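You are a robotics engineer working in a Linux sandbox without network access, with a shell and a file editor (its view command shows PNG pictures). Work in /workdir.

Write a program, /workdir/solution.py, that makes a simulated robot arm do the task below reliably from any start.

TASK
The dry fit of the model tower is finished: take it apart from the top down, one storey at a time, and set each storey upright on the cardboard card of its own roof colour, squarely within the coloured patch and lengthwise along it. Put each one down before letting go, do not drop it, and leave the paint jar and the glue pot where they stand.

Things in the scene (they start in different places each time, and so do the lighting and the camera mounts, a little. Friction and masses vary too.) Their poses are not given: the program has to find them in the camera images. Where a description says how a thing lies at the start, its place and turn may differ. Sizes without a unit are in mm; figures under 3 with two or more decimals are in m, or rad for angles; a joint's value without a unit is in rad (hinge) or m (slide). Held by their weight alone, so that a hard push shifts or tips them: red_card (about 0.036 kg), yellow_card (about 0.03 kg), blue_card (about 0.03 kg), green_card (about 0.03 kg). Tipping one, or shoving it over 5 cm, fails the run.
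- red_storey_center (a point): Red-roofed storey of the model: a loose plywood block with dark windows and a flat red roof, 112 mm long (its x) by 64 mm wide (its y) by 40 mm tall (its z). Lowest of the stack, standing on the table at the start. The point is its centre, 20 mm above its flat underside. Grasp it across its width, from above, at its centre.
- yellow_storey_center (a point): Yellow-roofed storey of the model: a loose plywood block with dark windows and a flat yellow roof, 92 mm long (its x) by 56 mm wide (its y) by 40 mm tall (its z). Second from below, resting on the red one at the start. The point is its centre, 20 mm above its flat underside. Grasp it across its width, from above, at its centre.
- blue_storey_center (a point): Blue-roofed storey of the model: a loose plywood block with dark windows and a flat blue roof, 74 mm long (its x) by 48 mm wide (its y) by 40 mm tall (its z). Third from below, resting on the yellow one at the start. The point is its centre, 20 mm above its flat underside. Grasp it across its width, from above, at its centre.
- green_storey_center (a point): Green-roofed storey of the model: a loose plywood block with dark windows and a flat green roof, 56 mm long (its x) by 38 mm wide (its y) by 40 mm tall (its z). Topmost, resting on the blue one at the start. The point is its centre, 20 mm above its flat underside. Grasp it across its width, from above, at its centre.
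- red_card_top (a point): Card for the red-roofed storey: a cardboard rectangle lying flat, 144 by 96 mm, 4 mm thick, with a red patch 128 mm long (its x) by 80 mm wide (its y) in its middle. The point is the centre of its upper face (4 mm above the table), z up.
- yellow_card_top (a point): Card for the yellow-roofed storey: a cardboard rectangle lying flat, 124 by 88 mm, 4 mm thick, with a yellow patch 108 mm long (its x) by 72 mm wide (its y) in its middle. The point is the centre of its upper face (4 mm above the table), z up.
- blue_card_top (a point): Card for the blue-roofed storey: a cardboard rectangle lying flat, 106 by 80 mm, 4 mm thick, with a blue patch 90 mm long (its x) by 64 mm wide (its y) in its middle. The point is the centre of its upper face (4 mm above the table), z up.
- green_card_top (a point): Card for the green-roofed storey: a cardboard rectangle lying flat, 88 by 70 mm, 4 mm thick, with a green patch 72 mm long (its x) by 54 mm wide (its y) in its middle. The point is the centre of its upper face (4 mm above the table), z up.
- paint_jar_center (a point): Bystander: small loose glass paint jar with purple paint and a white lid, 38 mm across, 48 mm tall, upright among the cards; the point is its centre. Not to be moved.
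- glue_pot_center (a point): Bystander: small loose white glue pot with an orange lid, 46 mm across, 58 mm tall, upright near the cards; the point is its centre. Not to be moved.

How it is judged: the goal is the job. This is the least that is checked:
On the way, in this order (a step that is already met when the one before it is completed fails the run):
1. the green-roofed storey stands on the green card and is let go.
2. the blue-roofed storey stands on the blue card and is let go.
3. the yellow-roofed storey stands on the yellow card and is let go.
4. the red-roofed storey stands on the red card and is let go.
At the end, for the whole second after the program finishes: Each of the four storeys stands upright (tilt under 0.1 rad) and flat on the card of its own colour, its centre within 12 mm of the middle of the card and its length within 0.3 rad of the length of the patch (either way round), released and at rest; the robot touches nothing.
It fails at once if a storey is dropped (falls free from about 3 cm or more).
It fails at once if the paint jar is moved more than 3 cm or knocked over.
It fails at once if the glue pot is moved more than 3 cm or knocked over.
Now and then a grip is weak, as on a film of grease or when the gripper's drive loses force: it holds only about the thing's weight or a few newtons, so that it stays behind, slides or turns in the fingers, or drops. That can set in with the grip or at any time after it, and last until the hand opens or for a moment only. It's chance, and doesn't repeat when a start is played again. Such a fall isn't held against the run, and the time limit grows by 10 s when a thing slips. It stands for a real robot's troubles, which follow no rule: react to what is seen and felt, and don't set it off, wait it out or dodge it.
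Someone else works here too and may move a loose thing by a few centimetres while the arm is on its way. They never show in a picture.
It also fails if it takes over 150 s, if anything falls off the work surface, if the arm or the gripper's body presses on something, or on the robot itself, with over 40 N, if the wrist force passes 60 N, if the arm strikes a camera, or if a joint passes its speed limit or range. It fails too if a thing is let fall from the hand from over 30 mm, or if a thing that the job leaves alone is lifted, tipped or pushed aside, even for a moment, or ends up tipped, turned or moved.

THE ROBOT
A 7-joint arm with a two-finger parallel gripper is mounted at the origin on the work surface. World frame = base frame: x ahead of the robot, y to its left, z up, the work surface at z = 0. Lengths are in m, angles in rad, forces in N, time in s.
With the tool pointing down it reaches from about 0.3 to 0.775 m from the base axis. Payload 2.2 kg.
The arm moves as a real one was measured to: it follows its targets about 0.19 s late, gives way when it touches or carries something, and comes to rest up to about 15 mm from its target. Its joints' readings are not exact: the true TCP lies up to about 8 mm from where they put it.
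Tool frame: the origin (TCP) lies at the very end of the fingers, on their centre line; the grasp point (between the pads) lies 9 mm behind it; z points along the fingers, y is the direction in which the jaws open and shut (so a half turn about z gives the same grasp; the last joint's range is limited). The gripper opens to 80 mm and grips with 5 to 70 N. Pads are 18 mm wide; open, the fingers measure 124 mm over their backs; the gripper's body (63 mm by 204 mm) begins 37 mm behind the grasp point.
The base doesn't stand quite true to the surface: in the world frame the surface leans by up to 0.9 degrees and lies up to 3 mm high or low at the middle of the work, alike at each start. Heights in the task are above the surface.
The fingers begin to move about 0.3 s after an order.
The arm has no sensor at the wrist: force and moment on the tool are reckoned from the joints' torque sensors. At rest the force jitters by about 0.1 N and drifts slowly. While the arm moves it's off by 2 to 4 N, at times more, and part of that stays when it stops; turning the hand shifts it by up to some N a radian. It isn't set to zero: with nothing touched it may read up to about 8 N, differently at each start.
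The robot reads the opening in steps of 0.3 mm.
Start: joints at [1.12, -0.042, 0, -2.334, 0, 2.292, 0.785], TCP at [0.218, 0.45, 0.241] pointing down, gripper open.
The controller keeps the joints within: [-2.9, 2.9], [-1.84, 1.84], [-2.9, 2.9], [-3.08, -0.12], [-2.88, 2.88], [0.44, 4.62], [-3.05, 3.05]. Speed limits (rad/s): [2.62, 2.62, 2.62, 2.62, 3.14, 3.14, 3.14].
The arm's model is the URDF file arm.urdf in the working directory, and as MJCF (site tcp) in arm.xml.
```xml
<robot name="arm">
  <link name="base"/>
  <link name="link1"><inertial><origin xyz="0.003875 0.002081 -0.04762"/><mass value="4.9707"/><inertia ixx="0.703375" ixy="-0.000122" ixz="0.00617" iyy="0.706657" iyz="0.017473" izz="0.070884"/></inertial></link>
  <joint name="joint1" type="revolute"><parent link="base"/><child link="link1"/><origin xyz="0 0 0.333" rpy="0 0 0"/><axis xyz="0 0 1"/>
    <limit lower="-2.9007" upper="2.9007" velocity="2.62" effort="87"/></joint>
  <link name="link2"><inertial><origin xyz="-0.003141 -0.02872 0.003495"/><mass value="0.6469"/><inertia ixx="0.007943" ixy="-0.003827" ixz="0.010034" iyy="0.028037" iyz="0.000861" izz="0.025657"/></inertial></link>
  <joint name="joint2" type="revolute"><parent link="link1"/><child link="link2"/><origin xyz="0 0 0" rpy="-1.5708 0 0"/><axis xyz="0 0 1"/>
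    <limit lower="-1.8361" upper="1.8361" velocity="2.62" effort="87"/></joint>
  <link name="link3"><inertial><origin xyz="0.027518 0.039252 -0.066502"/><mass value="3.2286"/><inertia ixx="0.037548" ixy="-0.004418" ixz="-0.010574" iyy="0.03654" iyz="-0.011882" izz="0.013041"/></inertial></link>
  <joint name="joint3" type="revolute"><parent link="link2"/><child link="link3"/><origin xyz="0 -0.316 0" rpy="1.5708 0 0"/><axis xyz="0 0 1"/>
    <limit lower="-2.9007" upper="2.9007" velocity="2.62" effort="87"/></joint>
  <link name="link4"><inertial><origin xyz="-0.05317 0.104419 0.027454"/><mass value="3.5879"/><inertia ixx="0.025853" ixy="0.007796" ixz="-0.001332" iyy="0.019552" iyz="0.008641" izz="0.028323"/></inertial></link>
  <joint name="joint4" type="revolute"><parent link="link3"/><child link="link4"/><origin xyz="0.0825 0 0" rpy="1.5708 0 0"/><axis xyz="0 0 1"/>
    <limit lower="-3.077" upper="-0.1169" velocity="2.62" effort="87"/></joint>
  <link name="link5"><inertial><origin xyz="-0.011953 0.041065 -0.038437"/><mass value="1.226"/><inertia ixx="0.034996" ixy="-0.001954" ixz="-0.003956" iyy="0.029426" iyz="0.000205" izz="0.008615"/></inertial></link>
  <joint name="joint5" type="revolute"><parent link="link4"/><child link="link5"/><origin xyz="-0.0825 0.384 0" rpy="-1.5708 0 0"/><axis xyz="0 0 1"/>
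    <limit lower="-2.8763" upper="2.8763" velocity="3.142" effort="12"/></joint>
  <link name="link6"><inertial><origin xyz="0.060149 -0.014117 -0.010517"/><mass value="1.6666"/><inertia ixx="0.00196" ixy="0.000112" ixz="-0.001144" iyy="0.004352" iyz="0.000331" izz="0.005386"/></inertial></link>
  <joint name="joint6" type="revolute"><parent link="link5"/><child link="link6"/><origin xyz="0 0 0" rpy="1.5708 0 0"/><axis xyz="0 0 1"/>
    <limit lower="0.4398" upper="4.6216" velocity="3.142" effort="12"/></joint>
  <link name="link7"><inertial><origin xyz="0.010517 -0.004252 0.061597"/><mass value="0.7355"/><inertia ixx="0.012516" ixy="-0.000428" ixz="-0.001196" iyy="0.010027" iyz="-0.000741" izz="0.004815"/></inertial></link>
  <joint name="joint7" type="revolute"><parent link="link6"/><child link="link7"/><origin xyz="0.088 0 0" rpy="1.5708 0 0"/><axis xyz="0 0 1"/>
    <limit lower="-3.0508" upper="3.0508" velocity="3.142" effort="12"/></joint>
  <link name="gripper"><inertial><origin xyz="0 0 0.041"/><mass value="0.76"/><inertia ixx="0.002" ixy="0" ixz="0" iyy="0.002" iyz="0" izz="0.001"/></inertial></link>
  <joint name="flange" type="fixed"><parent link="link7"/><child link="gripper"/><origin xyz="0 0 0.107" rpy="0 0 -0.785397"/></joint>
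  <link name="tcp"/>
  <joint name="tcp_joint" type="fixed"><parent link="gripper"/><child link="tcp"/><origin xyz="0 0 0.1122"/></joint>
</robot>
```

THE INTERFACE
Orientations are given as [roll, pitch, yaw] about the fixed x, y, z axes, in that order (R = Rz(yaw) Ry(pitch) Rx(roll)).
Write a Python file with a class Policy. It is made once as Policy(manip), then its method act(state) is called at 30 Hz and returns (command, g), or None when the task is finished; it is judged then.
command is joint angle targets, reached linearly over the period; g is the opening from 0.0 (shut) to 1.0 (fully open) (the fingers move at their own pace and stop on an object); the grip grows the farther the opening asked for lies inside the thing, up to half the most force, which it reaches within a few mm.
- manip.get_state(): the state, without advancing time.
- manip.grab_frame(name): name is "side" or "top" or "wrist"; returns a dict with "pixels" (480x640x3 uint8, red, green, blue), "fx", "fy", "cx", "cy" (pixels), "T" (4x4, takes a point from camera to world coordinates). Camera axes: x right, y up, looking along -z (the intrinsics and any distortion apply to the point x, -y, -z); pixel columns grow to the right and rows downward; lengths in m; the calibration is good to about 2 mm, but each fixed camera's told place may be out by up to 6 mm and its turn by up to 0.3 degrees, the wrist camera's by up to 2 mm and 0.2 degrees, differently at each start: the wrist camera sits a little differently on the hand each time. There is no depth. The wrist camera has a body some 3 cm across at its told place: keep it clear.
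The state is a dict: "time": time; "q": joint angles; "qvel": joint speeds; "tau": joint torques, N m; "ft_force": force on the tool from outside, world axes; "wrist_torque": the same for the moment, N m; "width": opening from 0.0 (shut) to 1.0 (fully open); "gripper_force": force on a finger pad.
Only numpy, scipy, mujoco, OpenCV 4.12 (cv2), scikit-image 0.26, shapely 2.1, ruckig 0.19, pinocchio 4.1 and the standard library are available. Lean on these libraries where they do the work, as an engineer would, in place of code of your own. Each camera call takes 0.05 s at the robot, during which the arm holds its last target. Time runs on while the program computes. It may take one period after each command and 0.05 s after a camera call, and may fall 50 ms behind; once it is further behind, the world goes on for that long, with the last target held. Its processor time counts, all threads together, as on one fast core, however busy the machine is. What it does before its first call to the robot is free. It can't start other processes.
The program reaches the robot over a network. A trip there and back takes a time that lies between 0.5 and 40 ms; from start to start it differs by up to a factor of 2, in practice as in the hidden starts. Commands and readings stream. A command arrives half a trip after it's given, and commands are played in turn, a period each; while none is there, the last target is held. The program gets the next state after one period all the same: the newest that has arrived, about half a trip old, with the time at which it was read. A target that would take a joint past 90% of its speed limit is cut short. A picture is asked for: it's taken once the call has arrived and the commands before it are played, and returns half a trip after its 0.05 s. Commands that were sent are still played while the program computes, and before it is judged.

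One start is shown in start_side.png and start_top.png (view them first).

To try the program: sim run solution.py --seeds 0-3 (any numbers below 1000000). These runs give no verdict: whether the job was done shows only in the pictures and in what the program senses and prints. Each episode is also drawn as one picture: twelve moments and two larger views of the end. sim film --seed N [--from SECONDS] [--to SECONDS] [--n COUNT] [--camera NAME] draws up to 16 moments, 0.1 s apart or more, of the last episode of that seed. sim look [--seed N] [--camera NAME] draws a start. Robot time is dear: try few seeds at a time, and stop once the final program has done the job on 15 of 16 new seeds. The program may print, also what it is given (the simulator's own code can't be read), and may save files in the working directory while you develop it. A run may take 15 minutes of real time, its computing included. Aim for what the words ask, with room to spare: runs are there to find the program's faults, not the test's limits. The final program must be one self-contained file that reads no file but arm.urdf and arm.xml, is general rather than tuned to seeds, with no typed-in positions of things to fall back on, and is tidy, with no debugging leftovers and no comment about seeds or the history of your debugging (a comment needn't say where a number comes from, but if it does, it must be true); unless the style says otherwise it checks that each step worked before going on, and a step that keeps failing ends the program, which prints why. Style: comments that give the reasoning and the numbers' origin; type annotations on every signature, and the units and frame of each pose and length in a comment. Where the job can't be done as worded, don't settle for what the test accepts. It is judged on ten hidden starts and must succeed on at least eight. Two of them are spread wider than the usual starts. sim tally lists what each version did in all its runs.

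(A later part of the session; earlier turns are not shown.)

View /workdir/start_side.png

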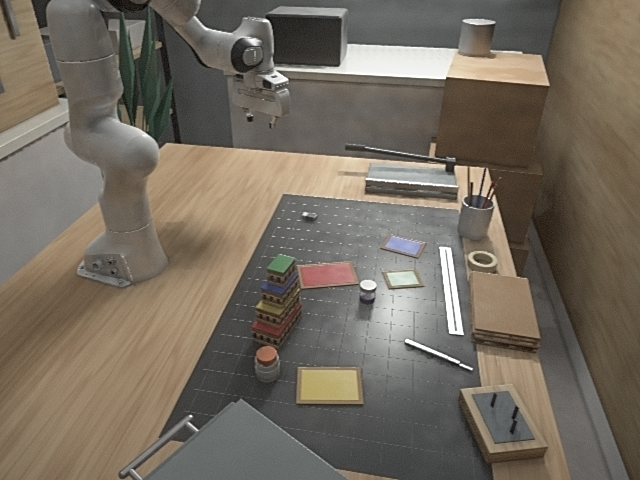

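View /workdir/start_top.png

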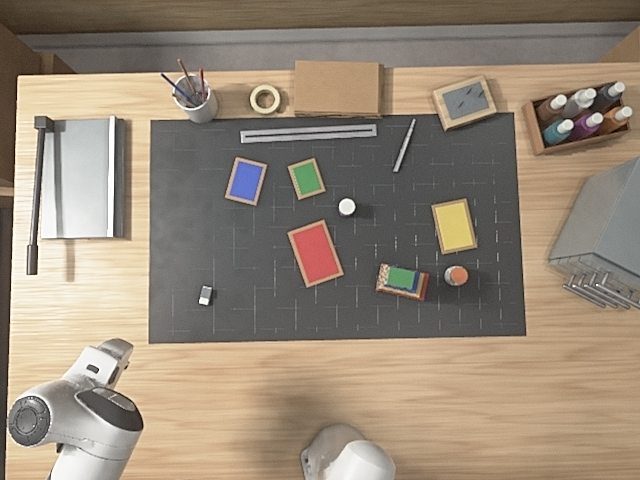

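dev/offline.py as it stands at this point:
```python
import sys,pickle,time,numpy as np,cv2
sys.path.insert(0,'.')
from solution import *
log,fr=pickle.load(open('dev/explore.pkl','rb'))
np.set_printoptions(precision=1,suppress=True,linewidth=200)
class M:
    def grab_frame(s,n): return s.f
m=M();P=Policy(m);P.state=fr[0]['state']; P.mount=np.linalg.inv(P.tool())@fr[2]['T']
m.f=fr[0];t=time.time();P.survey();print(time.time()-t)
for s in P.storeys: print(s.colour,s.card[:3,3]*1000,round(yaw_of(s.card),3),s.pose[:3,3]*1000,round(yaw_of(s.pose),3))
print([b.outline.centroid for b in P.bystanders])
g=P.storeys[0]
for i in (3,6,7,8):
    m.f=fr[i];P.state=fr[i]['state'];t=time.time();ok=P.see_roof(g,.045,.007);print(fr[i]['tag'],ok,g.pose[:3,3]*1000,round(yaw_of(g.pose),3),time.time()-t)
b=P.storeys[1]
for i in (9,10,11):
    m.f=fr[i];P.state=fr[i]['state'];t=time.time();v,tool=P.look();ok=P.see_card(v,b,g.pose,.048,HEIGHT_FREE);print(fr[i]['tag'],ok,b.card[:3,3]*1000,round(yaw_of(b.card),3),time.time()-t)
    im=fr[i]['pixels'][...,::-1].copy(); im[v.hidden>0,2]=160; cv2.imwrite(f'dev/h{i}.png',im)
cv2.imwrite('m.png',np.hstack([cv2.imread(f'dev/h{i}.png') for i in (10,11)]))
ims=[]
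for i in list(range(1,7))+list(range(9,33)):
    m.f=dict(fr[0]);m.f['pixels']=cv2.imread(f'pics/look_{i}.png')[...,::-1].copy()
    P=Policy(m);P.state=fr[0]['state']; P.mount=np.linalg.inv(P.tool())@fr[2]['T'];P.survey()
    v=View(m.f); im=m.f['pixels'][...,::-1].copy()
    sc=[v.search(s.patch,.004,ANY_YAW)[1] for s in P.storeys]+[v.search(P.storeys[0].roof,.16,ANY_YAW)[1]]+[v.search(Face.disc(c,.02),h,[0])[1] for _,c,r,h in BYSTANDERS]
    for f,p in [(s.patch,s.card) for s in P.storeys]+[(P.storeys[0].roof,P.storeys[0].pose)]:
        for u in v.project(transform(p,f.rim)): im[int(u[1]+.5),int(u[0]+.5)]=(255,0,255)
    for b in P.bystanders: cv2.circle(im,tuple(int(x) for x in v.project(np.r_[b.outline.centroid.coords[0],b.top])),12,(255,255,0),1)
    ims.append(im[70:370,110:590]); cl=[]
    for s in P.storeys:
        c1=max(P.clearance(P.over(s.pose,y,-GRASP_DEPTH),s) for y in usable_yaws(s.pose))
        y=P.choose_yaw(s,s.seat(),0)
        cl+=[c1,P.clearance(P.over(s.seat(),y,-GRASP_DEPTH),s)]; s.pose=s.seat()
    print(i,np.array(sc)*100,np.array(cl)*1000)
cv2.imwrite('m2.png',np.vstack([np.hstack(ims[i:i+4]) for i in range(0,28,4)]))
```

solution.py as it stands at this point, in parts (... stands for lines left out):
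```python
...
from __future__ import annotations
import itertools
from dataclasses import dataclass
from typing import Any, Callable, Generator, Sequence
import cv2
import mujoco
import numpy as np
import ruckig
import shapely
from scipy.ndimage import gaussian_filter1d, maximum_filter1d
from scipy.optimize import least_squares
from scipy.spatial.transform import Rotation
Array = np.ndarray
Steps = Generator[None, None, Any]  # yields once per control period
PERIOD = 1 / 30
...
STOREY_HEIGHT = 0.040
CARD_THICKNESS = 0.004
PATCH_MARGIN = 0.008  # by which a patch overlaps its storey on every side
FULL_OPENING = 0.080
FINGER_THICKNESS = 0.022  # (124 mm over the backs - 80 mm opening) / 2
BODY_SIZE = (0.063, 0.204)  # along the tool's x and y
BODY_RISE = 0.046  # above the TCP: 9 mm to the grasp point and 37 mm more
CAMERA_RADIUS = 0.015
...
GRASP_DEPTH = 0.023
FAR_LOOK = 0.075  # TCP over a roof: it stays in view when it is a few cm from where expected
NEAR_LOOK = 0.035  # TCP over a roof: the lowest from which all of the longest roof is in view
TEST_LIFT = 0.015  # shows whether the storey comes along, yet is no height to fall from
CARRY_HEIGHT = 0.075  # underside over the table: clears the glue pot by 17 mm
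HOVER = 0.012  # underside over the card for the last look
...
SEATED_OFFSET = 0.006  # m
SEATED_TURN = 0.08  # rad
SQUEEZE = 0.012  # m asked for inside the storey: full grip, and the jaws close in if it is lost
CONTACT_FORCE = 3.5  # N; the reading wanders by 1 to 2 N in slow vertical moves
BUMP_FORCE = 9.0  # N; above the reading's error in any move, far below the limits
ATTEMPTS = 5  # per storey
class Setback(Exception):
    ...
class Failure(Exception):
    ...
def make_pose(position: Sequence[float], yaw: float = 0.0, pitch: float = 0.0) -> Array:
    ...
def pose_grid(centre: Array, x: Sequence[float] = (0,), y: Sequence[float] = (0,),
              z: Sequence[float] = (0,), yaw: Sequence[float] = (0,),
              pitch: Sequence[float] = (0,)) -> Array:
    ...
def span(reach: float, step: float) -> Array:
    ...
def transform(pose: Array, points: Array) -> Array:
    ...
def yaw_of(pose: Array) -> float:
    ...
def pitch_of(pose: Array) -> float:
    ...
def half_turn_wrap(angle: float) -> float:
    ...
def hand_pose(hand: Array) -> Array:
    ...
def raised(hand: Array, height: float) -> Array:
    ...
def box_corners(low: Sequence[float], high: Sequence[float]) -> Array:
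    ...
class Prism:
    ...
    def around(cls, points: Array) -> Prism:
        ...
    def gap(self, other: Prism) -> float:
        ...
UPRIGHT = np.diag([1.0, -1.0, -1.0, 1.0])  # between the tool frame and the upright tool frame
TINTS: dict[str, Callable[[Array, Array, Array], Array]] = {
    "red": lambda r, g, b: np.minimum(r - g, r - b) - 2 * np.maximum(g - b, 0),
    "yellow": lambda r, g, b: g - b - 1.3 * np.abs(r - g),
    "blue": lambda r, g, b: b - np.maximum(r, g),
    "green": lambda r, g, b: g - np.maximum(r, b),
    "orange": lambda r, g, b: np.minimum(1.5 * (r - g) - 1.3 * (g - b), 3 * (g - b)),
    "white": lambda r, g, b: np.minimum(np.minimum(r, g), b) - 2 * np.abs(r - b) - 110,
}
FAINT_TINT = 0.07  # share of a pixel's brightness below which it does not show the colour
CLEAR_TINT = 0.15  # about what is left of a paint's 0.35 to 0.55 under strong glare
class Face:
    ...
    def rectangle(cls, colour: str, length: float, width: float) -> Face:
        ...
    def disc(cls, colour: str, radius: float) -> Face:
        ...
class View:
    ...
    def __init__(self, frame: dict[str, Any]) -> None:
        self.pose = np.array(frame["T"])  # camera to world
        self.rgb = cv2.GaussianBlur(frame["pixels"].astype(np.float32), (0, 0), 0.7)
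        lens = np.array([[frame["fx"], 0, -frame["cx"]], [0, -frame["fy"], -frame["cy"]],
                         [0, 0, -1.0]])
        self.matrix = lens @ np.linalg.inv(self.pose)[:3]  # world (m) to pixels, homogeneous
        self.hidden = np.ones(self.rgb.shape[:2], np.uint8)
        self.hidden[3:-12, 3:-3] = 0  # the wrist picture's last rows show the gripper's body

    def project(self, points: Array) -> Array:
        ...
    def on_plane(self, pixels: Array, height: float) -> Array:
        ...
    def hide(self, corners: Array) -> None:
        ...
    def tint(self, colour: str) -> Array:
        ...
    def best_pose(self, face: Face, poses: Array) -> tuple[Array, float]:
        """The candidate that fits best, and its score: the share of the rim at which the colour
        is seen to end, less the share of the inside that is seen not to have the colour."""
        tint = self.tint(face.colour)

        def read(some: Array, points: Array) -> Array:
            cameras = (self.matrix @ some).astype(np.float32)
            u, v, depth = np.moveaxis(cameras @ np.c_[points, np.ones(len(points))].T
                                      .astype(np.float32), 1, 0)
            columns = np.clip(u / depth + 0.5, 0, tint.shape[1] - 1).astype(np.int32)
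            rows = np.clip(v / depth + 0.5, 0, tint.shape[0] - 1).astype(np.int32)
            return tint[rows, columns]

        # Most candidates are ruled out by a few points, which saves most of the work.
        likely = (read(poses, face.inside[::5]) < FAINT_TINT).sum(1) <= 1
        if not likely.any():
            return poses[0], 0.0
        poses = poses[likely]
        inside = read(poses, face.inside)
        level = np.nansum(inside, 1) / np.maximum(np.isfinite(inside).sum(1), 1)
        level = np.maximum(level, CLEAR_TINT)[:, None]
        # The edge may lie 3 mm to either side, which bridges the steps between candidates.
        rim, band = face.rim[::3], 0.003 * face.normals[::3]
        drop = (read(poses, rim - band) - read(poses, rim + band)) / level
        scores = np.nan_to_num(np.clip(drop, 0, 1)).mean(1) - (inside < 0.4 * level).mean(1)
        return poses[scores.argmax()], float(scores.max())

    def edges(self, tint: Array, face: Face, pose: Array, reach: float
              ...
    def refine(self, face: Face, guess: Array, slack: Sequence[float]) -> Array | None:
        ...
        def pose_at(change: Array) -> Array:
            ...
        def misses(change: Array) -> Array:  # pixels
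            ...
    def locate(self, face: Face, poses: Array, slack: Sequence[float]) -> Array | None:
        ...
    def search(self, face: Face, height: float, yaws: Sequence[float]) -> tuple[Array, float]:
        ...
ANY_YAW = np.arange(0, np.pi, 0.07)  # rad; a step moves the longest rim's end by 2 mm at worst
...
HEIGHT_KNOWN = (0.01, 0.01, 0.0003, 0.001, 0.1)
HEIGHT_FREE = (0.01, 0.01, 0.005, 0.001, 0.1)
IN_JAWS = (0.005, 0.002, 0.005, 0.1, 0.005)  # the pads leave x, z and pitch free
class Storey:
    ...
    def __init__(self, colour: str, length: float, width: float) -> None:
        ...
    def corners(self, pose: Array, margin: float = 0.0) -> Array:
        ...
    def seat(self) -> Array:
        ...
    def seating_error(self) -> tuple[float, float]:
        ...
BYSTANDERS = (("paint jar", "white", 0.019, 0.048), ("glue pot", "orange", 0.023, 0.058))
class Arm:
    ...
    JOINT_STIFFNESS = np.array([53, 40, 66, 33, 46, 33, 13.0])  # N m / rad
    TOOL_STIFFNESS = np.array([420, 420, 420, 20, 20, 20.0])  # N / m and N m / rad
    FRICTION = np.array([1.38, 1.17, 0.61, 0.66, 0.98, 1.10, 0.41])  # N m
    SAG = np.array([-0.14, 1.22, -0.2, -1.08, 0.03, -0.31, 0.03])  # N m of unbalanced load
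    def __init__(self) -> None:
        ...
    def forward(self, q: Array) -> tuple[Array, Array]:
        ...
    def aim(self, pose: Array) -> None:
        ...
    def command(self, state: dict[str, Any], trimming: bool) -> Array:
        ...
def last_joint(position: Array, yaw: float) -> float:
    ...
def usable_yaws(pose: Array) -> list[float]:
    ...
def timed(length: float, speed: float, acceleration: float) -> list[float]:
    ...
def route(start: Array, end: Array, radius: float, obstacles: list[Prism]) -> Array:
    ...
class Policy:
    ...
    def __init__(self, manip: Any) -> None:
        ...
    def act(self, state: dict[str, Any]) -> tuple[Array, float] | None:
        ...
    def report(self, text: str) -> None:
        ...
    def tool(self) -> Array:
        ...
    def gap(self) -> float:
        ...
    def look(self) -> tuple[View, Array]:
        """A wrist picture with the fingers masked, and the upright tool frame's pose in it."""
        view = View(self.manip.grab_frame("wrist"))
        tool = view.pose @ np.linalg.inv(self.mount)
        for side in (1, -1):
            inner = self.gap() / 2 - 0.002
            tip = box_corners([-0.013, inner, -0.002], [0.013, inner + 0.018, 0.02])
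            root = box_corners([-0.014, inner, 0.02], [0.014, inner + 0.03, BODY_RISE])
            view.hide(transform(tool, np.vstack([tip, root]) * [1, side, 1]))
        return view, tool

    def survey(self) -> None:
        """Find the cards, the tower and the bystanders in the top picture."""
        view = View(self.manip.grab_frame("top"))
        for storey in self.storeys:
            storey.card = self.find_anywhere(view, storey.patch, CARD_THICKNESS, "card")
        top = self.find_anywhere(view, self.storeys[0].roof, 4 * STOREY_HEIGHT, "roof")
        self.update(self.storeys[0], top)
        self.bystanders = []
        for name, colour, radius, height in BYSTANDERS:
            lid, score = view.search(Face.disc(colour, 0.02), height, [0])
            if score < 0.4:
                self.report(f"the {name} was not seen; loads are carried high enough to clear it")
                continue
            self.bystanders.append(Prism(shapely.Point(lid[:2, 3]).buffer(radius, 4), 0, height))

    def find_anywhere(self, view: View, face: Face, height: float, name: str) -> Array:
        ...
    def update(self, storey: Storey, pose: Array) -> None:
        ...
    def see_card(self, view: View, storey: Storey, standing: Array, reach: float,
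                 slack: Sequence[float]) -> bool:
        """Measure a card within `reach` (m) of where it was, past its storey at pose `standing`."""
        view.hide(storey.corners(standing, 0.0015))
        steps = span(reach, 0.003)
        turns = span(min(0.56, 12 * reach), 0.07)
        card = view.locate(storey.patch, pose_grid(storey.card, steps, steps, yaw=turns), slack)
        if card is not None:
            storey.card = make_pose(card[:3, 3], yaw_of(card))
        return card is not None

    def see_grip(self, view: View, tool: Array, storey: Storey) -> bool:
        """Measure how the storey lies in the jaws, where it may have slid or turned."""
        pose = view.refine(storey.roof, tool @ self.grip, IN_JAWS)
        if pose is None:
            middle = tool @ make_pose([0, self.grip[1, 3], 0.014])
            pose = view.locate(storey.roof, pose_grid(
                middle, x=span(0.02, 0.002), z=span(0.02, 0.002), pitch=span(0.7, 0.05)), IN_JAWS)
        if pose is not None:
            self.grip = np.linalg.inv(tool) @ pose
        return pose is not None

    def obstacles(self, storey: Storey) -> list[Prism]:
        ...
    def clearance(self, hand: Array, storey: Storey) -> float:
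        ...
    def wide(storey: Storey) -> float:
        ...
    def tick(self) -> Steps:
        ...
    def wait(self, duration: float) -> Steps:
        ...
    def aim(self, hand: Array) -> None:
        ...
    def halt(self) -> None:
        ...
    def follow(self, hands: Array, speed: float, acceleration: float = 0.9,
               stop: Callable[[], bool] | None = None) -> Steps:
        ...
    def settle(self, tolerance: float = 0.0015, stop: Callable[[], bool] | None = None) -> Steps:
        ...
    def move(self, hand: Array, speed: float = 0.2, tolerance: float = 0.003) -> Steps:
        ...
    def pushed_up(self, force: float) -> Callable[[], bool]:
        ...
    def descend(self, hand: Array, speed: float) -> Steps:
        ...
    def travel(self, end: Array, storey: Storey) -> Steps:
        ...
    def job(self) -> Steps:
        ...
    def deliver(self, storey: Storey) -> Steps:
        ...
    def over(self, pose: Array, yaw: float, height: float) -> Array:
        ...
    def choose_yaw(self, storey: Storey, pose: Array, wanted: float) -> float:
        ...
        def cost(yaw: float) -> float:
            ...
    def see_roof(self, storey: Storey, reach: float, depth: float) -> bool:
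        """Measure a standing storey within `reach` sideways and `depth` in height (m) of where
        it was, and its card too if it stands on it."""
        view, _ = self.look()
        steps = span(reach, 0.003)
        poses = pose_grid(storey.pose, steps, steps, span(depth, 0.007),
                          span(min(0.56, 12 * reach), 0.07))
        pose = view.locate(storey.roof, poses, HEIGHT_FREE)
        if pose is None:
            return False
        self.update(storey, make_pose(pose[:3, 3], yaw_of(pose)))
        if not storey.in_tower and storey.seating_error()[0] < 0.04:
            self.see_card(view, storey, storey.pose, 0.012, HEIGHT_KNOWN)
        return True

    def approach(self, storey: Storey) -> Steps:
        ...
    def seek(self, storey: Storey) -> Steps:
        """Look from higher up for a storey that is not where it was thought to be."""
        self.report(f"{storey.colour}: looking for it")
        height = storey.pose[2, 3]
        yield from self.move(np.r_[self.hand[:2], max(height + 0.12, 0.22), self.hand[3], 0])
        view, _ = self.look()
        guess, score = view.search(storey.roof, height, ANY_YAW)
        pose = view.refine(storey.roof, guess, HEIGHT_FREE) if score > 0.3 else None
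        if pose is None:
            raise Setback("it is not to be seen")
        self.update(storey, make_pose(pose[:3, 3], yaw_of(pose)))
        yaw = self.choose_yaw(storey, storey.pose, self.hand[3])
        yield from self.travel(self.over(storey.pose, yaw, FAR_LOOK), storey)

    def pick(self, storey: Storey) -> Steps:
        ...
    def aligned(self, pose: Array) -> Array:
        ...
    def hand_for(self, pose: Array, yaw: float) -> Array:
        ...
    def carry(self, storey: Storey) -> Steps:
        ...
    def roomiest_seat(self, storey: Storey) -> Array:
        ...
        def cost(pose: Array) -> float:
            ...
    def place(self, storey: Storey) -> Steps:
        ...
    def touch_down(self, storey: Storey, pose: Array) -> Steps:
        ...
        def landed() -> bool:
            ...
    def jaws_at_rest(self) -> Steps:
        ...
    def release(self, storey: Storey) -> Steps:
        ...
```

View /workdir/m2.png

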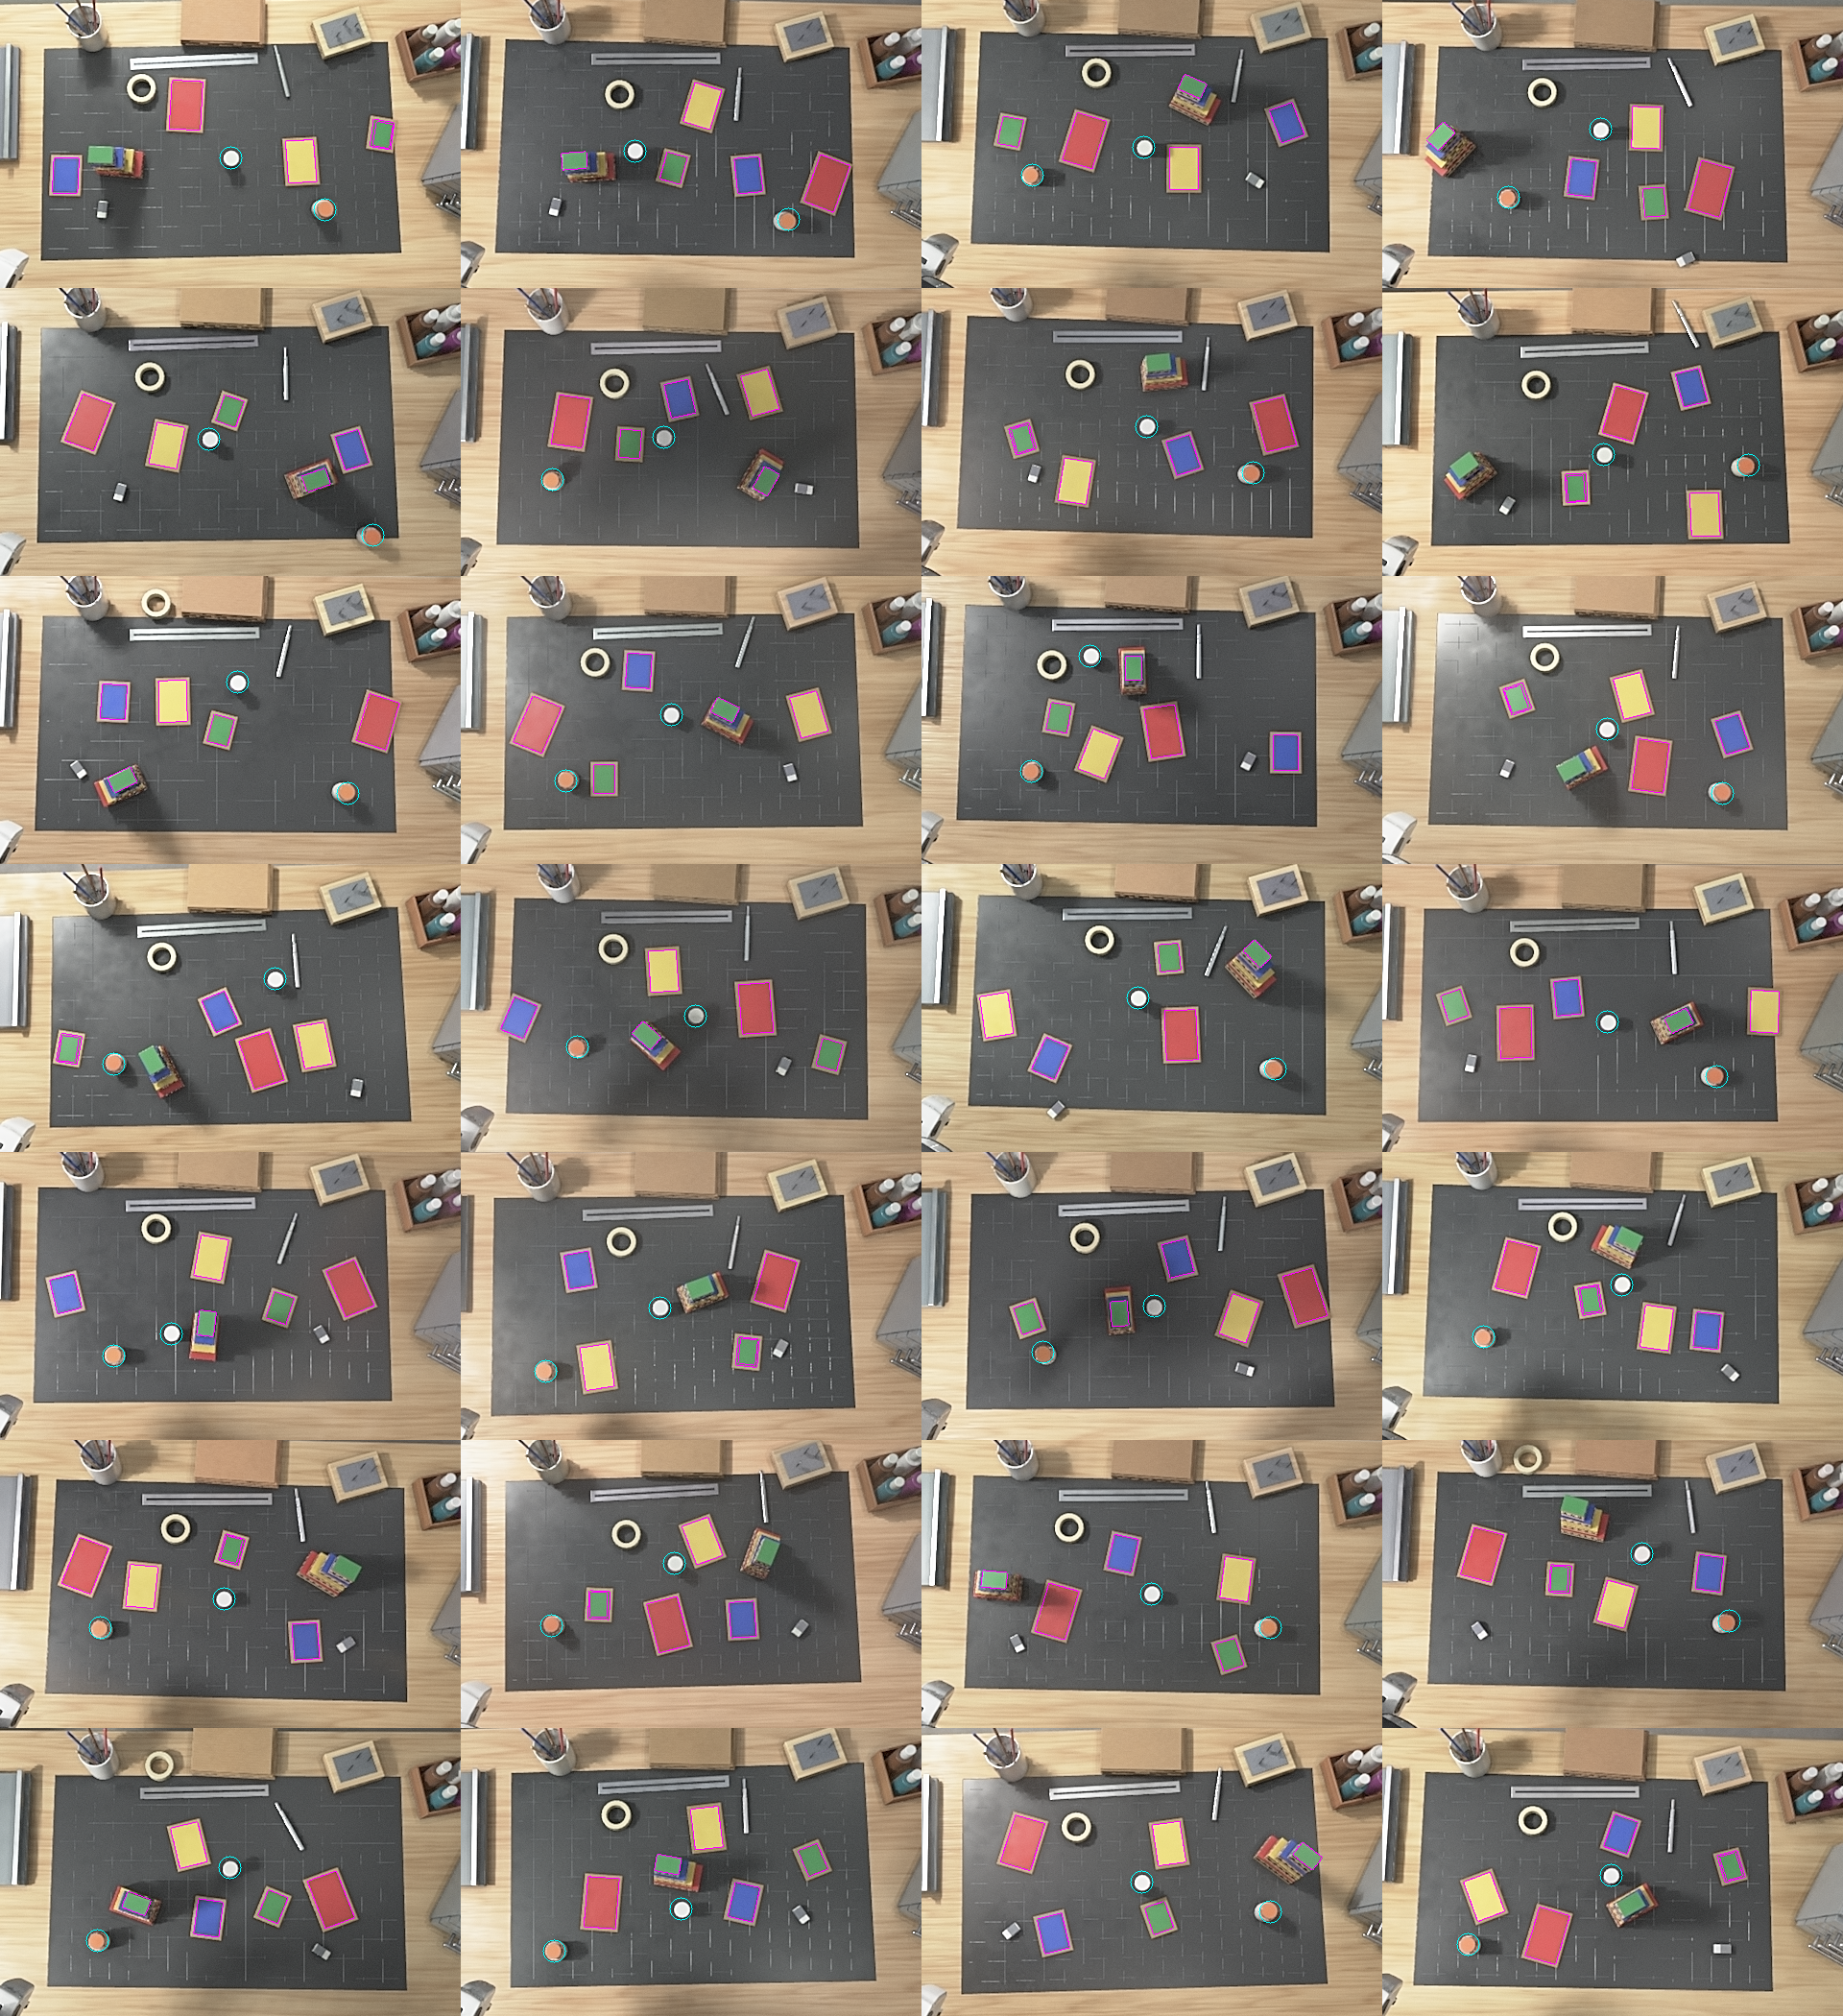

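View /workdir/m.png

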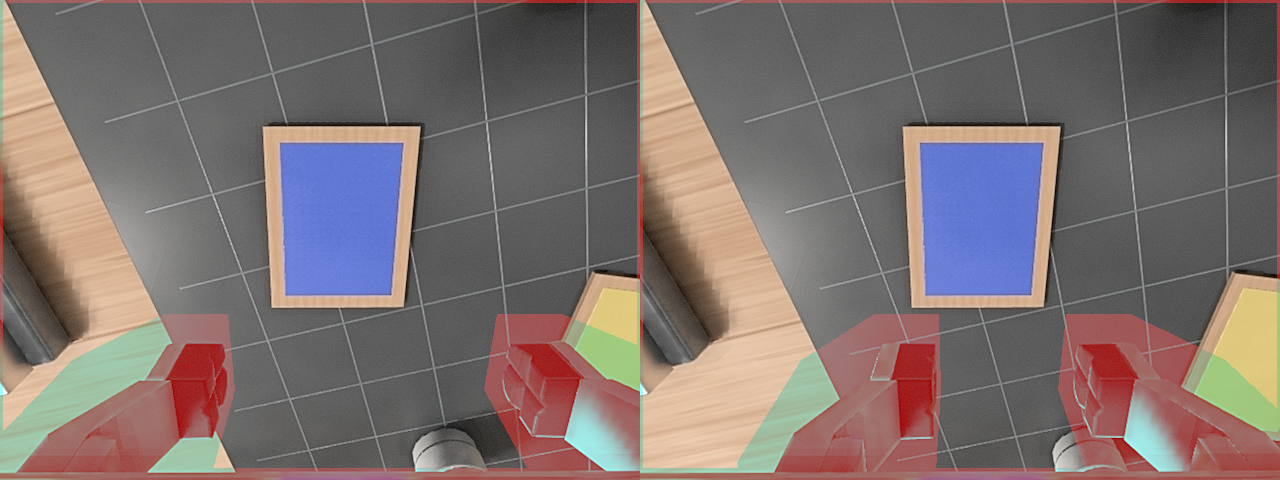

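```bash
cd /workdir; python - <<'EOF'
s=open('solution.py').read()
def rep(a,b):
    global s
    assert s.count(a)==1,(s.count(a),a)
    s=s.replace(a,b)
rep('''        # The edge may lie 3 mm to either side, which bridges the steps between candidates.
        rim, band = face.rim[::3], 0.003 * face.normals[::3]
''','''        # The edge may lie 3 mm to either side, which bridges the steps between candidates,
        # or two pixels if that is more, which bridges the blur.
        pixel = np.linalg.norm(poses[0, :3, 3] - self.pose[:3, 3]) / self.focal
        rim, band = face.rim[::3], max(0.003, 2 * pixel) * face.normals[::3]
''')
rep('''        self.rgb = cv2''','''        self.focal = frame["fx"]  # pixels
        self.rgb = cv2''')
rep('''        """A wrist picture with the fingers masked, and the upright tool frame's pose in it."""
        view = View(self.manip.grab_frame("wrist"))
        tool = view.pose @ np.linalg.inv(self.mount)
        for side in (1, -1):
            inner = self.gap() / 2 - 0.002
            tip = box_corners([-0.013, inner, -0.002], [0.013, inner + 0.018, 0.02])
            root = box_corners([-0.014, inner, 0.02], [0.014, inner + 0.03, BODY_RISE])
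            view.hide(transform(tool, np.vstack([tip, root]) * [1, side, 1]))
        return view, tool
''','''        """A wrist picture, and the world pose of the upright tool frame when it was taken."""
        view = View(self.manip.grab_frame("wrist"))
        return view, view.pose @ np.linalg.inv(self.mount)

    def hide_fingers(self, view: View, lowest: float = -0.002) -> None:
        """Mask the fingers in a wrist picture, from `lowest` (m above the TCP) upward."""
        tool = view.pose @ np.linalg.inv(self.mount)
        inner = self.gap() / 2 - 0.002
        tip = box_corners([-0.012, inner, lowest], [0.012, inner + 0.018, 0.03])
        root = box_corners([-0.014, inner, 0.03], [0.014, inner + 0.03, BODY_RISE])
        for side in (1, -1):
            view.hide(transform(tool, np.vstack([tip, root]) * [1, side, 1]))
''')
rep('''        view.hide(storey.corners(standing, 0.0015))
''','''        view.hide(storey.corners(standing, 0.0015))
        self.hide_fingers(view)
''')
rep('''        pose = view.refine(storey.roof, tool @ self.grip, IN_JAWS)
''','''        self.hide_fingers(view, self.grip[2, 3])
        pose = view.refine(storey.roof, tool @ self.grip, IN_JAWS)
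''')
rep('''        view, _ = self.look()
        steps = span(reach''','''        view, _ = self.look()
        self.hide_fingers(view)
        steps = span(reach''')
rep('''        view, _ = self.look()
        guess, score''','''        view, _ = self.look()
        self.hide_fingers(view)
        guess, score''')
rep('''        top = self.find_anywhere(''','''        # The top roof, nearer the camera, looks almost as large as the patch of its colour.
        view.hide(transform(self.storeys[0].card, 1.15 * self.storeys[0].patch.rim))
        top = self.find_anywhere(''')
open('solution.py','w').write(s)
s=open('dev/offline.py').read()
rep("sc=[v.search(s.patch,.004,ANY_YAW)[1] for s in P.storeys]+","sc=[v.search(s.patch,.004,ANY_YAW)[1] for s in P.storeys];v.hide(transform(P.storeys[0].card,1.15*P.storeys[0].patch.rim));sc+=[v.search(P.storeys[0].patch,.004,ANY_YAW)[1]]+")
open('dev/offline.py','w').write(s)
EOF
python dev/offline.py
cat > dev/wrap_tail.py <<'EOF'


# ---- development recorder
import pickle, os, time as _time
_Base = Policy
class _Manip:
    def __init__(s, m, rec): s.m, s.rec = m, rec
    def grab_frame(s, n):
        f = s.m.grab_frame(n); p = s.rec
        p.frames.append(dict(f, name=n, state=p.state, grip=p.grip.copy(), held=p.held and p.held.colour,
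             poses=[(x.pose.copy(), x.card.copy()) for x in p.storeys], mount=p.mount)); return f
class Policy(_Base):
    def __init__(s, manip):
        s.frames, s.log, s.notes = [], [], []
        super().__init__(_Manip(manip, s))
    def note(s, t):
        s.notes.append(f"{s.state['time']:6.1f} f{len(s.frames)-1} {t}")
    def report(s, t):
        s.note('** '+t); super().report(t)
    def see_grip(s, *a):
        ok = super().see_grip(*a); s.note(f"grip {ok} {np.round(s.grip[:3,3]*1000,1)} pitch {pitch_of(s.grip):.3f} yaw {yaw_of(s.grip):.3f} w {s.gap()*1000:.1f} F {s.state['gripper_force']:.1f}"); return ok
    def see_card(s, v, st, *a):
        ok = super().see_card(v, st, *a); s.note(f"card {st.colour} {ok} {np.round(st.card[:3,3]*1000,1)} {yaw_of(st.card):.3f}"); return ok
    def see_roof(s, st, *a):
        ok = super().see_roof(st, *a); s.note(f"roof {st.colour} {ok} {np.round(st.pose[:3,3]*1000,1)} {yaw_of(st.pose):.3f}"); return ok
    def touch_down(s, st, pose):
        r = yield from super().touch_down(st, pose); s.note(f"touch {np.round((st.pose[:3,3]-pose[:3,3])*1000,1)}"); return r
    def save(s):
        n = f"dev/rec/{int(_time.time()*10)%10000000}"; os.makedirs('dev/rec', exist_ok=True)
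        pickle.dump((s.log, s.frames), open(n+'.pkl', 'wb')); open(n+'.txt', 'w').write('\n'.join(s.notes)+'\n'); print('rec', n)
    def act(s, state):
        try: r = super().act(state)
        except Exception:
            s.save(); raise
        if r is None: s.save()
        else:
            s.log.append((state, s.hand.copy(), s.tool(), s.opening, bool(s.held), s.touching, r[0]))
        return r
    def __del__(s): pass
EOF
cat > dev/go.sh <<'EOF'
#!/bin/bash
cd /workdir; cat solution.py dev/wrap_tail.py > dev/recorded.py; sim run dev/recorded.py --seeds $1
EOF
chmod +x dev/go.sh
```

```text
0.4485745429992676
green [437.5 -18.7   4. ] -0.061 [ 489.6 -203.1  160. ] 2.027
blue [571.5 338.3   4. ] 2.88 [ 489.6 -203.1  120. ] 2.027
yellow [427.4 183.5   4. ] 2.74 [ 489.6 -203.1   80. ] 2.027
red [658.3  39.9   4. ] 0.182 [ 489.6 -203.1   40. ] 2.027
[<POINT (0.543 -0.006)>, <POINT (0.381 0.303)>]
t32 True [ 486.9 -209.8  165.5] 2.026 0.12309432029724121
t25 True [ 486.7 -208.6  164.9] 2.027 0.060825347900390625
t20 True [ 486.5 -207.8  164.6] 2.027 0.06882429122924805
t25r True [ 487.2 -210.2  166.1] 2.022 0.0640561580657959
c25 True [573.4 333.3   5.1] 2.888 0.04473400115966797
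c12 True [571.5 334.2   5.7] 2.89 0.04837965965270996
c12h True [571.5 334.2   5.7] 2.89 0.04518866539001465
1 [ 84.6  82.4  76.2  72.4  68.   75.9 100.   78.9] [ 17.  164.8  17.  -13.1  17.   58.6  50.4  89.7]
2 [84.5 83.9 71.  73.  60.  79.  99.  71.9] [17.  19.  17.  62.2 17.  84.  80.9 67.5]
3 [ 84.1  91.   68.8  74.7  61.5  77.2 100.   75.5] [ 17.   48.   17.  110.4  17.   19.   19.   30.6]
4 [82.3 82.9 68.7 77.  45.8 81.4 99.5 74.8] [ 17.  120.9  17.   50.3  17.   19.   67.4  23. ]
5 [87.2 84.1 65.8 75.  32.3 85.3 99.5 74.4] [17.  41.7 17.   2.2 17.  19.  81.6 75.1]
6 [87.3 88.3 61.5 77.4 48.7 81.3 99.6 69.1] [ 17.   15.   17.   40.1  17.   78.  130.2  36. ]
9 [83.5 83.4 72.3 78.6 48.5 79.1 99.  66.4] [ 17.  192.8  17.   38.1  17.   42.3  15.   58.3]
10 [76.7 82.3 76.  71.8 47.4 77.5 99.8 72.7] [ 17.   24.8  17.  166.4  17.   60.5 140.6  59. ]
11 [ 83.   86.9  73.9  78.   38.   80.2 100.   72.6] [ 17.   50.4  17.  117.5  17.   23.1  63.8 149.3]
12 [ 82.3  85.   73.   76.1  47.7  79.7 100.   62.7] [17.   9.  17.  68.5 17.  66.9 58.5 54.1]
13 [ 87.3  88.2  71.4  78.2  40.   84.1 100.   67. ] [ 17.   51.9  17.  271.6  17.   23.   15.   23. ]
14 [82.8 85.  71.1 74.5 48.6 76.8 99.7 66.3] [ 17.  133.6  17.   76.4  17.   24.3  75.4  24. ]
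15 [ 76.3  83.5  72.1  74.1  54.3  81.  100.   68.2] [17.   9.  17.  34.6 17.  85.2  5.  22.9]
16 [90.1 87.4 63.9 81.3 42.2 88.4 97.  67.5] [ 17.  233.5  17.   49.8  17.   75.9  15.   36.9]
17 [ 83.7  81.3  74.7  75.4  63.5  78.4 100.   73.8] [ 17.   27.   17.  175.5  17.   58.2  85.5  39.9]
18 [ 82.9  83.9  74.2  75.1  39.2  80.6 100.   70.1] [ 17.  268.3  17.   29.4  17.   87.1  31.4  23. ]
19 [82.8 87.1 72.6 73.5 40.4 84.2 98.9 67.4] [ 17.   46.2  17.  136.8   9.   87.    4.4  51.7]
20 [86.3 89.  72.8 77.  45.4 76.1 99.8 71.6] [ 17.   64.1  17.  119.5  17.    9.   42.6 134.2]
21 [86.4 89.3 75.8 83.2 43.4 81.  99.7 65.6] [17.  49.8 17.  59.4  9.8 71.2  8.9 27.1]
22 [ 84.1  84.2  74.8  76.8  57.4  81.8 100.   75. ] [ 17.   11.   17.  119.4   9.   23.    8.   73.9]
23 [84.1 85.  77.4 78.8 75.4 76.8 99.5 65.1] [17.  86.  17.  63.6 17.  67.  21.  23. ]
24 [81.9 84.7 68.4 69.  49.7 81.2 98.4 67.3] [17.   9.  17.  20.1 17.  19.  19.  53.1]
25 [81.7 86.  73.6 75.8 41.5 81.9 99.7 70.9] [ 17.    9.   17.   42.6  17.   63.6 218.6 117.5]
26 [ 80.9  85.3  74.3  76.9  63.2  81.8 100.   65.5] [17.  37.8 17.  60.7 17.  27.4 19.  83.4]
27 [83.7 81.6 68.1 76.6 35.  86.6 99.3 74.5] [17.  19.  17.  10.9 17.  43.7 19.  22.9]
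28 [ 92.3  88.2  62.5  75.8  69.9  79.6 100.   80.4] [ 17.  208.1  17.   37.4  17.   48.3  15.   75.4]
29 [ 85.5  86.3  71.1  77.   68.4  84.6 100.   64.9] [ 17.   42.8  17.  128.2  17.   47.    5.  132.1]
30 [78.9 83.1 84.8 75.2 23.5 77.3 99.9 67.8] [ 17.  131.   17.   67.1   9.   52.    7.9  30.5]
31 [86.6 87.1 71.4 79.  58.2 79.8 99.7 62.8] [ 17.  299.2  17.    8.9  17.   42.6   7.8  85.7]
32 [ 86.3  91.4  77.2  82.8  29.7  85.4 100.   78.7] [ 17.  125.   17.  278.5  17.   80.8  61.6  16.8]
```

```bash
cd /workdir; dev/go.sh 0-1; cat dev/rec/*.txt
```

```text
seed 0: ran (73.68 s, 0.44 s of it while the program computed)
  peaks (forces smoothed over 0.04 s; joint_speed as a share of its limit): {'wrist_N': 4.92, 'joint_speed': 0.53}
  printed:
      16.6 s  green is seated, off by 2.1 mm and 0.023 rad
      33.8 s  blue is seated, off by 4.1 mm and 0.018 rad
      52.3 s  yellow is seated, off by 2.6 mm and 0.020 rad
      71.2 s  red is seated, off by 1.3 mm and 0.020 rad
      72.3 s  all four storeys stand on their cards
    rec dev/rec/2168317
seed 1: stopped at 73.73 s: the program stopped with an error, or used up its computing time (73.73 s, 0.28 s of it while the program computed)
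  peaks (forces smoothed over 0.04 s; joint_speed as a share of its limit): {'wrist_N': 9.44, 'joint_speed': 0.6}
  printed:
    Traceback (most recent call last):
      File "/workdir/dev/recorded.py", line 972, in act
        try: r = super().act(state)
                 ~~~~~~~~~~~^^^^^^^
      File "/workdir/dev/recorded.py", line 515, in act
        next(self.steps)
        ~~~~^^^^^^^^^^^^
      File "/workdir/dev/recorded.py", line 741, in job
        yield from self.move(raised(self.hand, 0.05))
      File "/workdir/dev/recorded.py", line 684, in move
        yield from self.follow(hand, speed)
      File "/workdir/dev/recorded.py", line 664, in follow
        for distance in timed(along[-1], speed, acceleration):
                        ~~~~~^^^^^^^^^^^^^^^^^^^^^^^^^^^^^^^^
      File "/workdir/dev/recorded.py", line 461, in timed
        ruckig.Ruckig(1).calculate(request, trajectory)
        ~~~~~~~~~~~~~~~~~~~~~~~~~~^^^^^^^^^^^^^^^^^^^^^
    ruckig.RuckigError: 
    [ruckig] error in step 1, dof: 0 input: 
    inp.current_position = [0]
    inp.current_velocity = [0]
    inp.current_acceleration = [0]
    inp.target_position = [0.05000000000000002]
    inp.target_velocity = [0]
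    inp.target_acceleration = [0]
    inp.max_velocity = [0.2]
    inp.max_acceleration = [0.9]
    inp.max_jerk = [5.4]
    inp.max_position = [inf]
    inp.min_position = [-inf]
    
      19.0 s  green is seated, off by 1.7 mm and 0.005 rad
      35.1 s  blue is seated, off by 4.0 mm and 0.056 rad
      54.9 s  yellow is seated, off by 1.6 mm and 0.016 rad
      73.7 s  red is seated, off by 1.1 mm and 0.012 rad
    rec dev/rec/2168351
seed 0 drawn, picture: /workdir/pics/film_3_0.png
seed 1 drawn, picture: /workdir/pics/film_3_1.png
2 run
   3.2 f2 roof green True [ 489.2 -209.8  166.9] 2.033
   4.1 f3 roof green True [ 489.1 -209.2  166.5] 2.031
   6.6 f4 grip True [ 1.6 -0.6 23.2] pitch 0.030 yaw -0.001 w 37.6 F 35.0
   7.4 f5 grip True [ 1.3 -0.7 23.3] pitch 0.052 yaw -0.006 w 37.6 F 35.0
   9.9 f6 grip True [ 1.4 -0.9 23.3] pitch 0.053 yaw 0.000 w 37.6 F 35.0
   9.9 f6 card green True [439.7 -23.3   5.7] -0.051
  12.9 f7 grip True [ 3.4  0.9 25.2] pitch 0.052 yaw 0.003 w 37.6 F 35.0
  12.9 f7 card green True [439.2 -22.    5.7] -0.048
  14.2 f7 touch [-2.1  0.4  7. ]
  16.6 f8 card green True [439.7 -22.4   5.7] -0.050
  16.6 f8 roof green True [440.4 -20.5  48.6] -0.027
  16.6 f8 ** green is seated, off by 2.1 mm and 0.023 rad
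  18.9 f9 roof blue True [ 493.5 -217.   126.3] 2.018
  19.9 f10 roof blue True [ 493.5 -216.6  125.4] 2.017
  22.5 f11 grip True [ 0.9 -0.8 23.7] pitch 0.031 yaw -0.001 w 47.6 F 35.0
  23.3 f12 grip True [ 0.8 -0.8 23.7] pitch 0.035 yaw -0.003 w 47.6 F 35.0
  26.6 f13 grip True [ 0.9 -0.8 23.7] pitch 0.033 yaw -0.001 w 47.6 F 35.0
  26.6 f13 card blue True [574.5 334.7   5.9] 2.891
  29.6 f14 grip True [ 0.8 -0.9 23.5] pitch 0.037 yaw -0.000 w 47.6 F 35.0
  29.6 f14 card blue True [573.6 335.8   6. ] 2.893
  30.9 f14 touch [-2.5 -0.7  2.6]
  33.8 f15 card blue True [574.3 335.5   6. ] 2.894
  33.8 f15 roof blue True [570.5 334.3  50.4] 2.912
  33.8 f15 ** blue is seated, off by 4.1 mm and 0.018 rad
  36.1 f16 roof yellow True [ 495.2 -223.6   87.8] 2.008
  37.1 f17 roof yellow True [ 495.1 -223.3   86.9] 2.012
  40.0 f18 grip True [-0.1 -0.8 21.7] pitch 0.025 yaw -0.000 w 55.5 F 35.0
  40.9 f19 grip True [-0.1 -0.8 21.7] pitch 0.024 yaw -0.001 w 55.5 F 35.0
  44.5 f20 grip True [-0.2 -0.8 21.7] pitch 0.025 yaw -0.003 w 55.5 F 35.0
  44.5 f20 card yellow True [430.2 179.7   4.3] 2.754
  47.5 f21 grip True [-0.3 -0.9 21.5] pitch 0.024 yaw -0.004 w 55.5 F 35.0
  47.5 f21 card yellow True [429.6 180.7   4.2] 2.755
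  50.2 f21 touch [-2.7 -0.4  2.2]
  52.3 f22 card yellow True [430.1 180.5   4.2] 2.755
  52.3 f22 roof yellow True [427.5 180.3  49.5] 2.775
  52.3 f22 ** yellow is seated, off by 2.6 mm and 0.020 rad
  54.3 f23 roof red True [ 498.7 -231.5   47.3] 2.018
  55.3 f24 roof red True [ 498.7 -231.1   46.2] 2.020
  58.3 f25 grip True [ 0.5 -0.7 22.7] pitch 0.031 yaw -0.003 w 63.5 F 35.0
  59.9 f26 grip True [ 0.5 -0.8 22.6] pitch 0.030 yaw -0.002 w 63.5 F 35.0
  63.3 f27 grip True [ 0.5 -0.9 22.6] pitch 0.035 yaw -0.002 w 63.5 F 35.0
  63.3 f27 card red True [659.8  34.2   7.3] 0.189
  66.3 f28 grip True [ 0.5 -1.1 22.3] pitch 0.032 yaw -0.001 w 63.5 F 35.0
  66.3 f28 card red True [659.2  35.7   7.3] 0.194
  68.9 f28 touch [-1.5  0.8  4.3]
  71.2 f29 card red True [659.6  35.    7.3] 0.192
  71.2 f29 roof red True [658.3  35.   51.8] 0.212
  71.2 f29 ** red is seated, off by 1.3 mm and 0.020 rad
  72.3 f29 ** all four storeys stand on their cards
   2.2 f2 roof green True [519.6 274.2 164.6] 1.517
   3.1 f3 roof green True [519.  274.4 164.2] 1.516
   5.7 f4 grip True [ 1.9  1.4 23.5] pitch 0.040 yaw -0.000 w 37.6 F 34.8
   6.5 f5 grip True [ 1.8  1.5 23.6] pitch 0.042 yaw -0.000 w 37.6 F 34.8
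  10.8 f6 grip True [ 1.9  1.6 22.9] pitch 0.028 yaw -0.007 w 37.6 F 34.8
  10.8 f6 card green True [ 578.1 -433.2   12.6] 2.960
  13.8 f7 grip True [ 2.5  2.2 24.7] pitch 0.059 yaw -0.008 w 37.6 F 34.8
  13.8 f7 card green True [ 577.8 -432.6   12.6] 2.958
  16.7 f7 touch [-1.3 -0.1  2.8]
  19.0 f8 card green True [ 577.6 -433.7   12.5] 2.960
  19.0 f8 roof green True [ 576.4 -434.9   52.6] 2.965
  19.0 f8 ** green is seated, off by 1.7 mm and 0.005 rad
  22.2 f9 roof blue True [520.6 265.8 124.1] 1.501
  23.1 f10 roof blue True [520.  266.1 123.5] 1.503
  25.6 f11 grip True [ 0.8  1.4 23.5] pitch 0.036 yaw -0.002 w 47.6 F 34.8
  26.4 f12 grip True [ 0.9  1.4 23.4] pitch 0.032 yaw -0.004 w 47.6 F 34.8
  29.1 f13 grip True [ 1.   1.4 22.9] pitch 0.019 yaw -0.006 w 47.6 F 34.8
  29.1 f13 card blue True [493.  399.1   6.9] -0.027
  32.1 f14 grip True [ 0.9  1.3 22.9] pitch 0.022 yaw -0.007 w 47.6 F 34.8
  32.1 f14 card blue True [492.3 398.5   6.9] -0.025
  33.0 f14 touch [ 0.8 -0.3 11.3]
  35.1 f15 card blue True [493.1 398.1   6.7] -0.027
  35.1 f15 roof blue True [492.6 394.2  45.4] 0.029
  35.1 f15 ** blue is seated, off by 4.0 mm and 0.056 rad
  37.6 f16 roof yellow True [520.9 258.2  83.7] 1.457
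  38.5 f17 roof yellow True [520.2 258.7  83.7] 1.461
  42.0 f18 grip True [ 1.8  1.3 22.4] pitch 0.005 yaw -0.002 w 55.5 F 34.9
  43.8 f19 grip True [ 1.8  1.3 22.6] pitch 0.010 yaw -0.003 w 55.5 F 34.8
  47.6 f20 grip True [ 2.   1.3 22.5] pitch 0.011 yaw -0.003 w 55.5 F 34.8
  47.6 f20 card yellow True [ 513.4 -217.2    9.7] 0.041
  50.7 f21 grip True [ 1.9  1.3 22.4] pitch 0.013 yaw -0.004 w 55.5 F 34.8
  50.7 f21 card yellow True [ 512.8 -217.     9.6] 0.040
  52.9 f21 touch [-2.6  0.5 -0.2]
  54.9 f22 card yellow True [ 513.  -217.6    9.6] 0.041
  54.9 f22 roof yellow True [ 512.  -216.3   53.3] 0.056
  54.9 f22 ** yellow is seated, off by 1.6 mm and 0.016 rad
  57.6 f23 roof red True [518.6 250.5  44.9] 1.463
  58.5 f24 roof red True [518.1 250.5  44. ] 1.464
  61.2 f25 grip True [ 0.3  1.3 22.2] pitch 0.011 yaw -0.001 w 63.5 F 34.9
  62.6 f26 grip True [ 0.3  1.4 22.2] pitch 0.013 yaw -0.003 w 63.5 F 34.9
  65.9 f27 grip True [ 0.3  1.2 21.9] pitch 0.010 yaw -0.002 w 63.5 F 34.9
  65.9 f27 card red True [671.7  80.4  11. ] 3.079
  69.0 f28 grip True [ 0.2  1.2 21.8] pitch 0.012 yaw -0.003 w 63.5 F 34.9
  69.0 f28 card red True [670.8  80.2  10.9] 3.083
  71.7 f28 touch [-2.1 -0.5 -0.3]
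  73.7 f29 card red True [671.2  79.6  10.9] 3.081
  73.7 f29 roof red True [670.1  79.7  53.1] 3.094
  73.7 f29 ** red is seated, off by 1.1 mm and 0.012 rad
```

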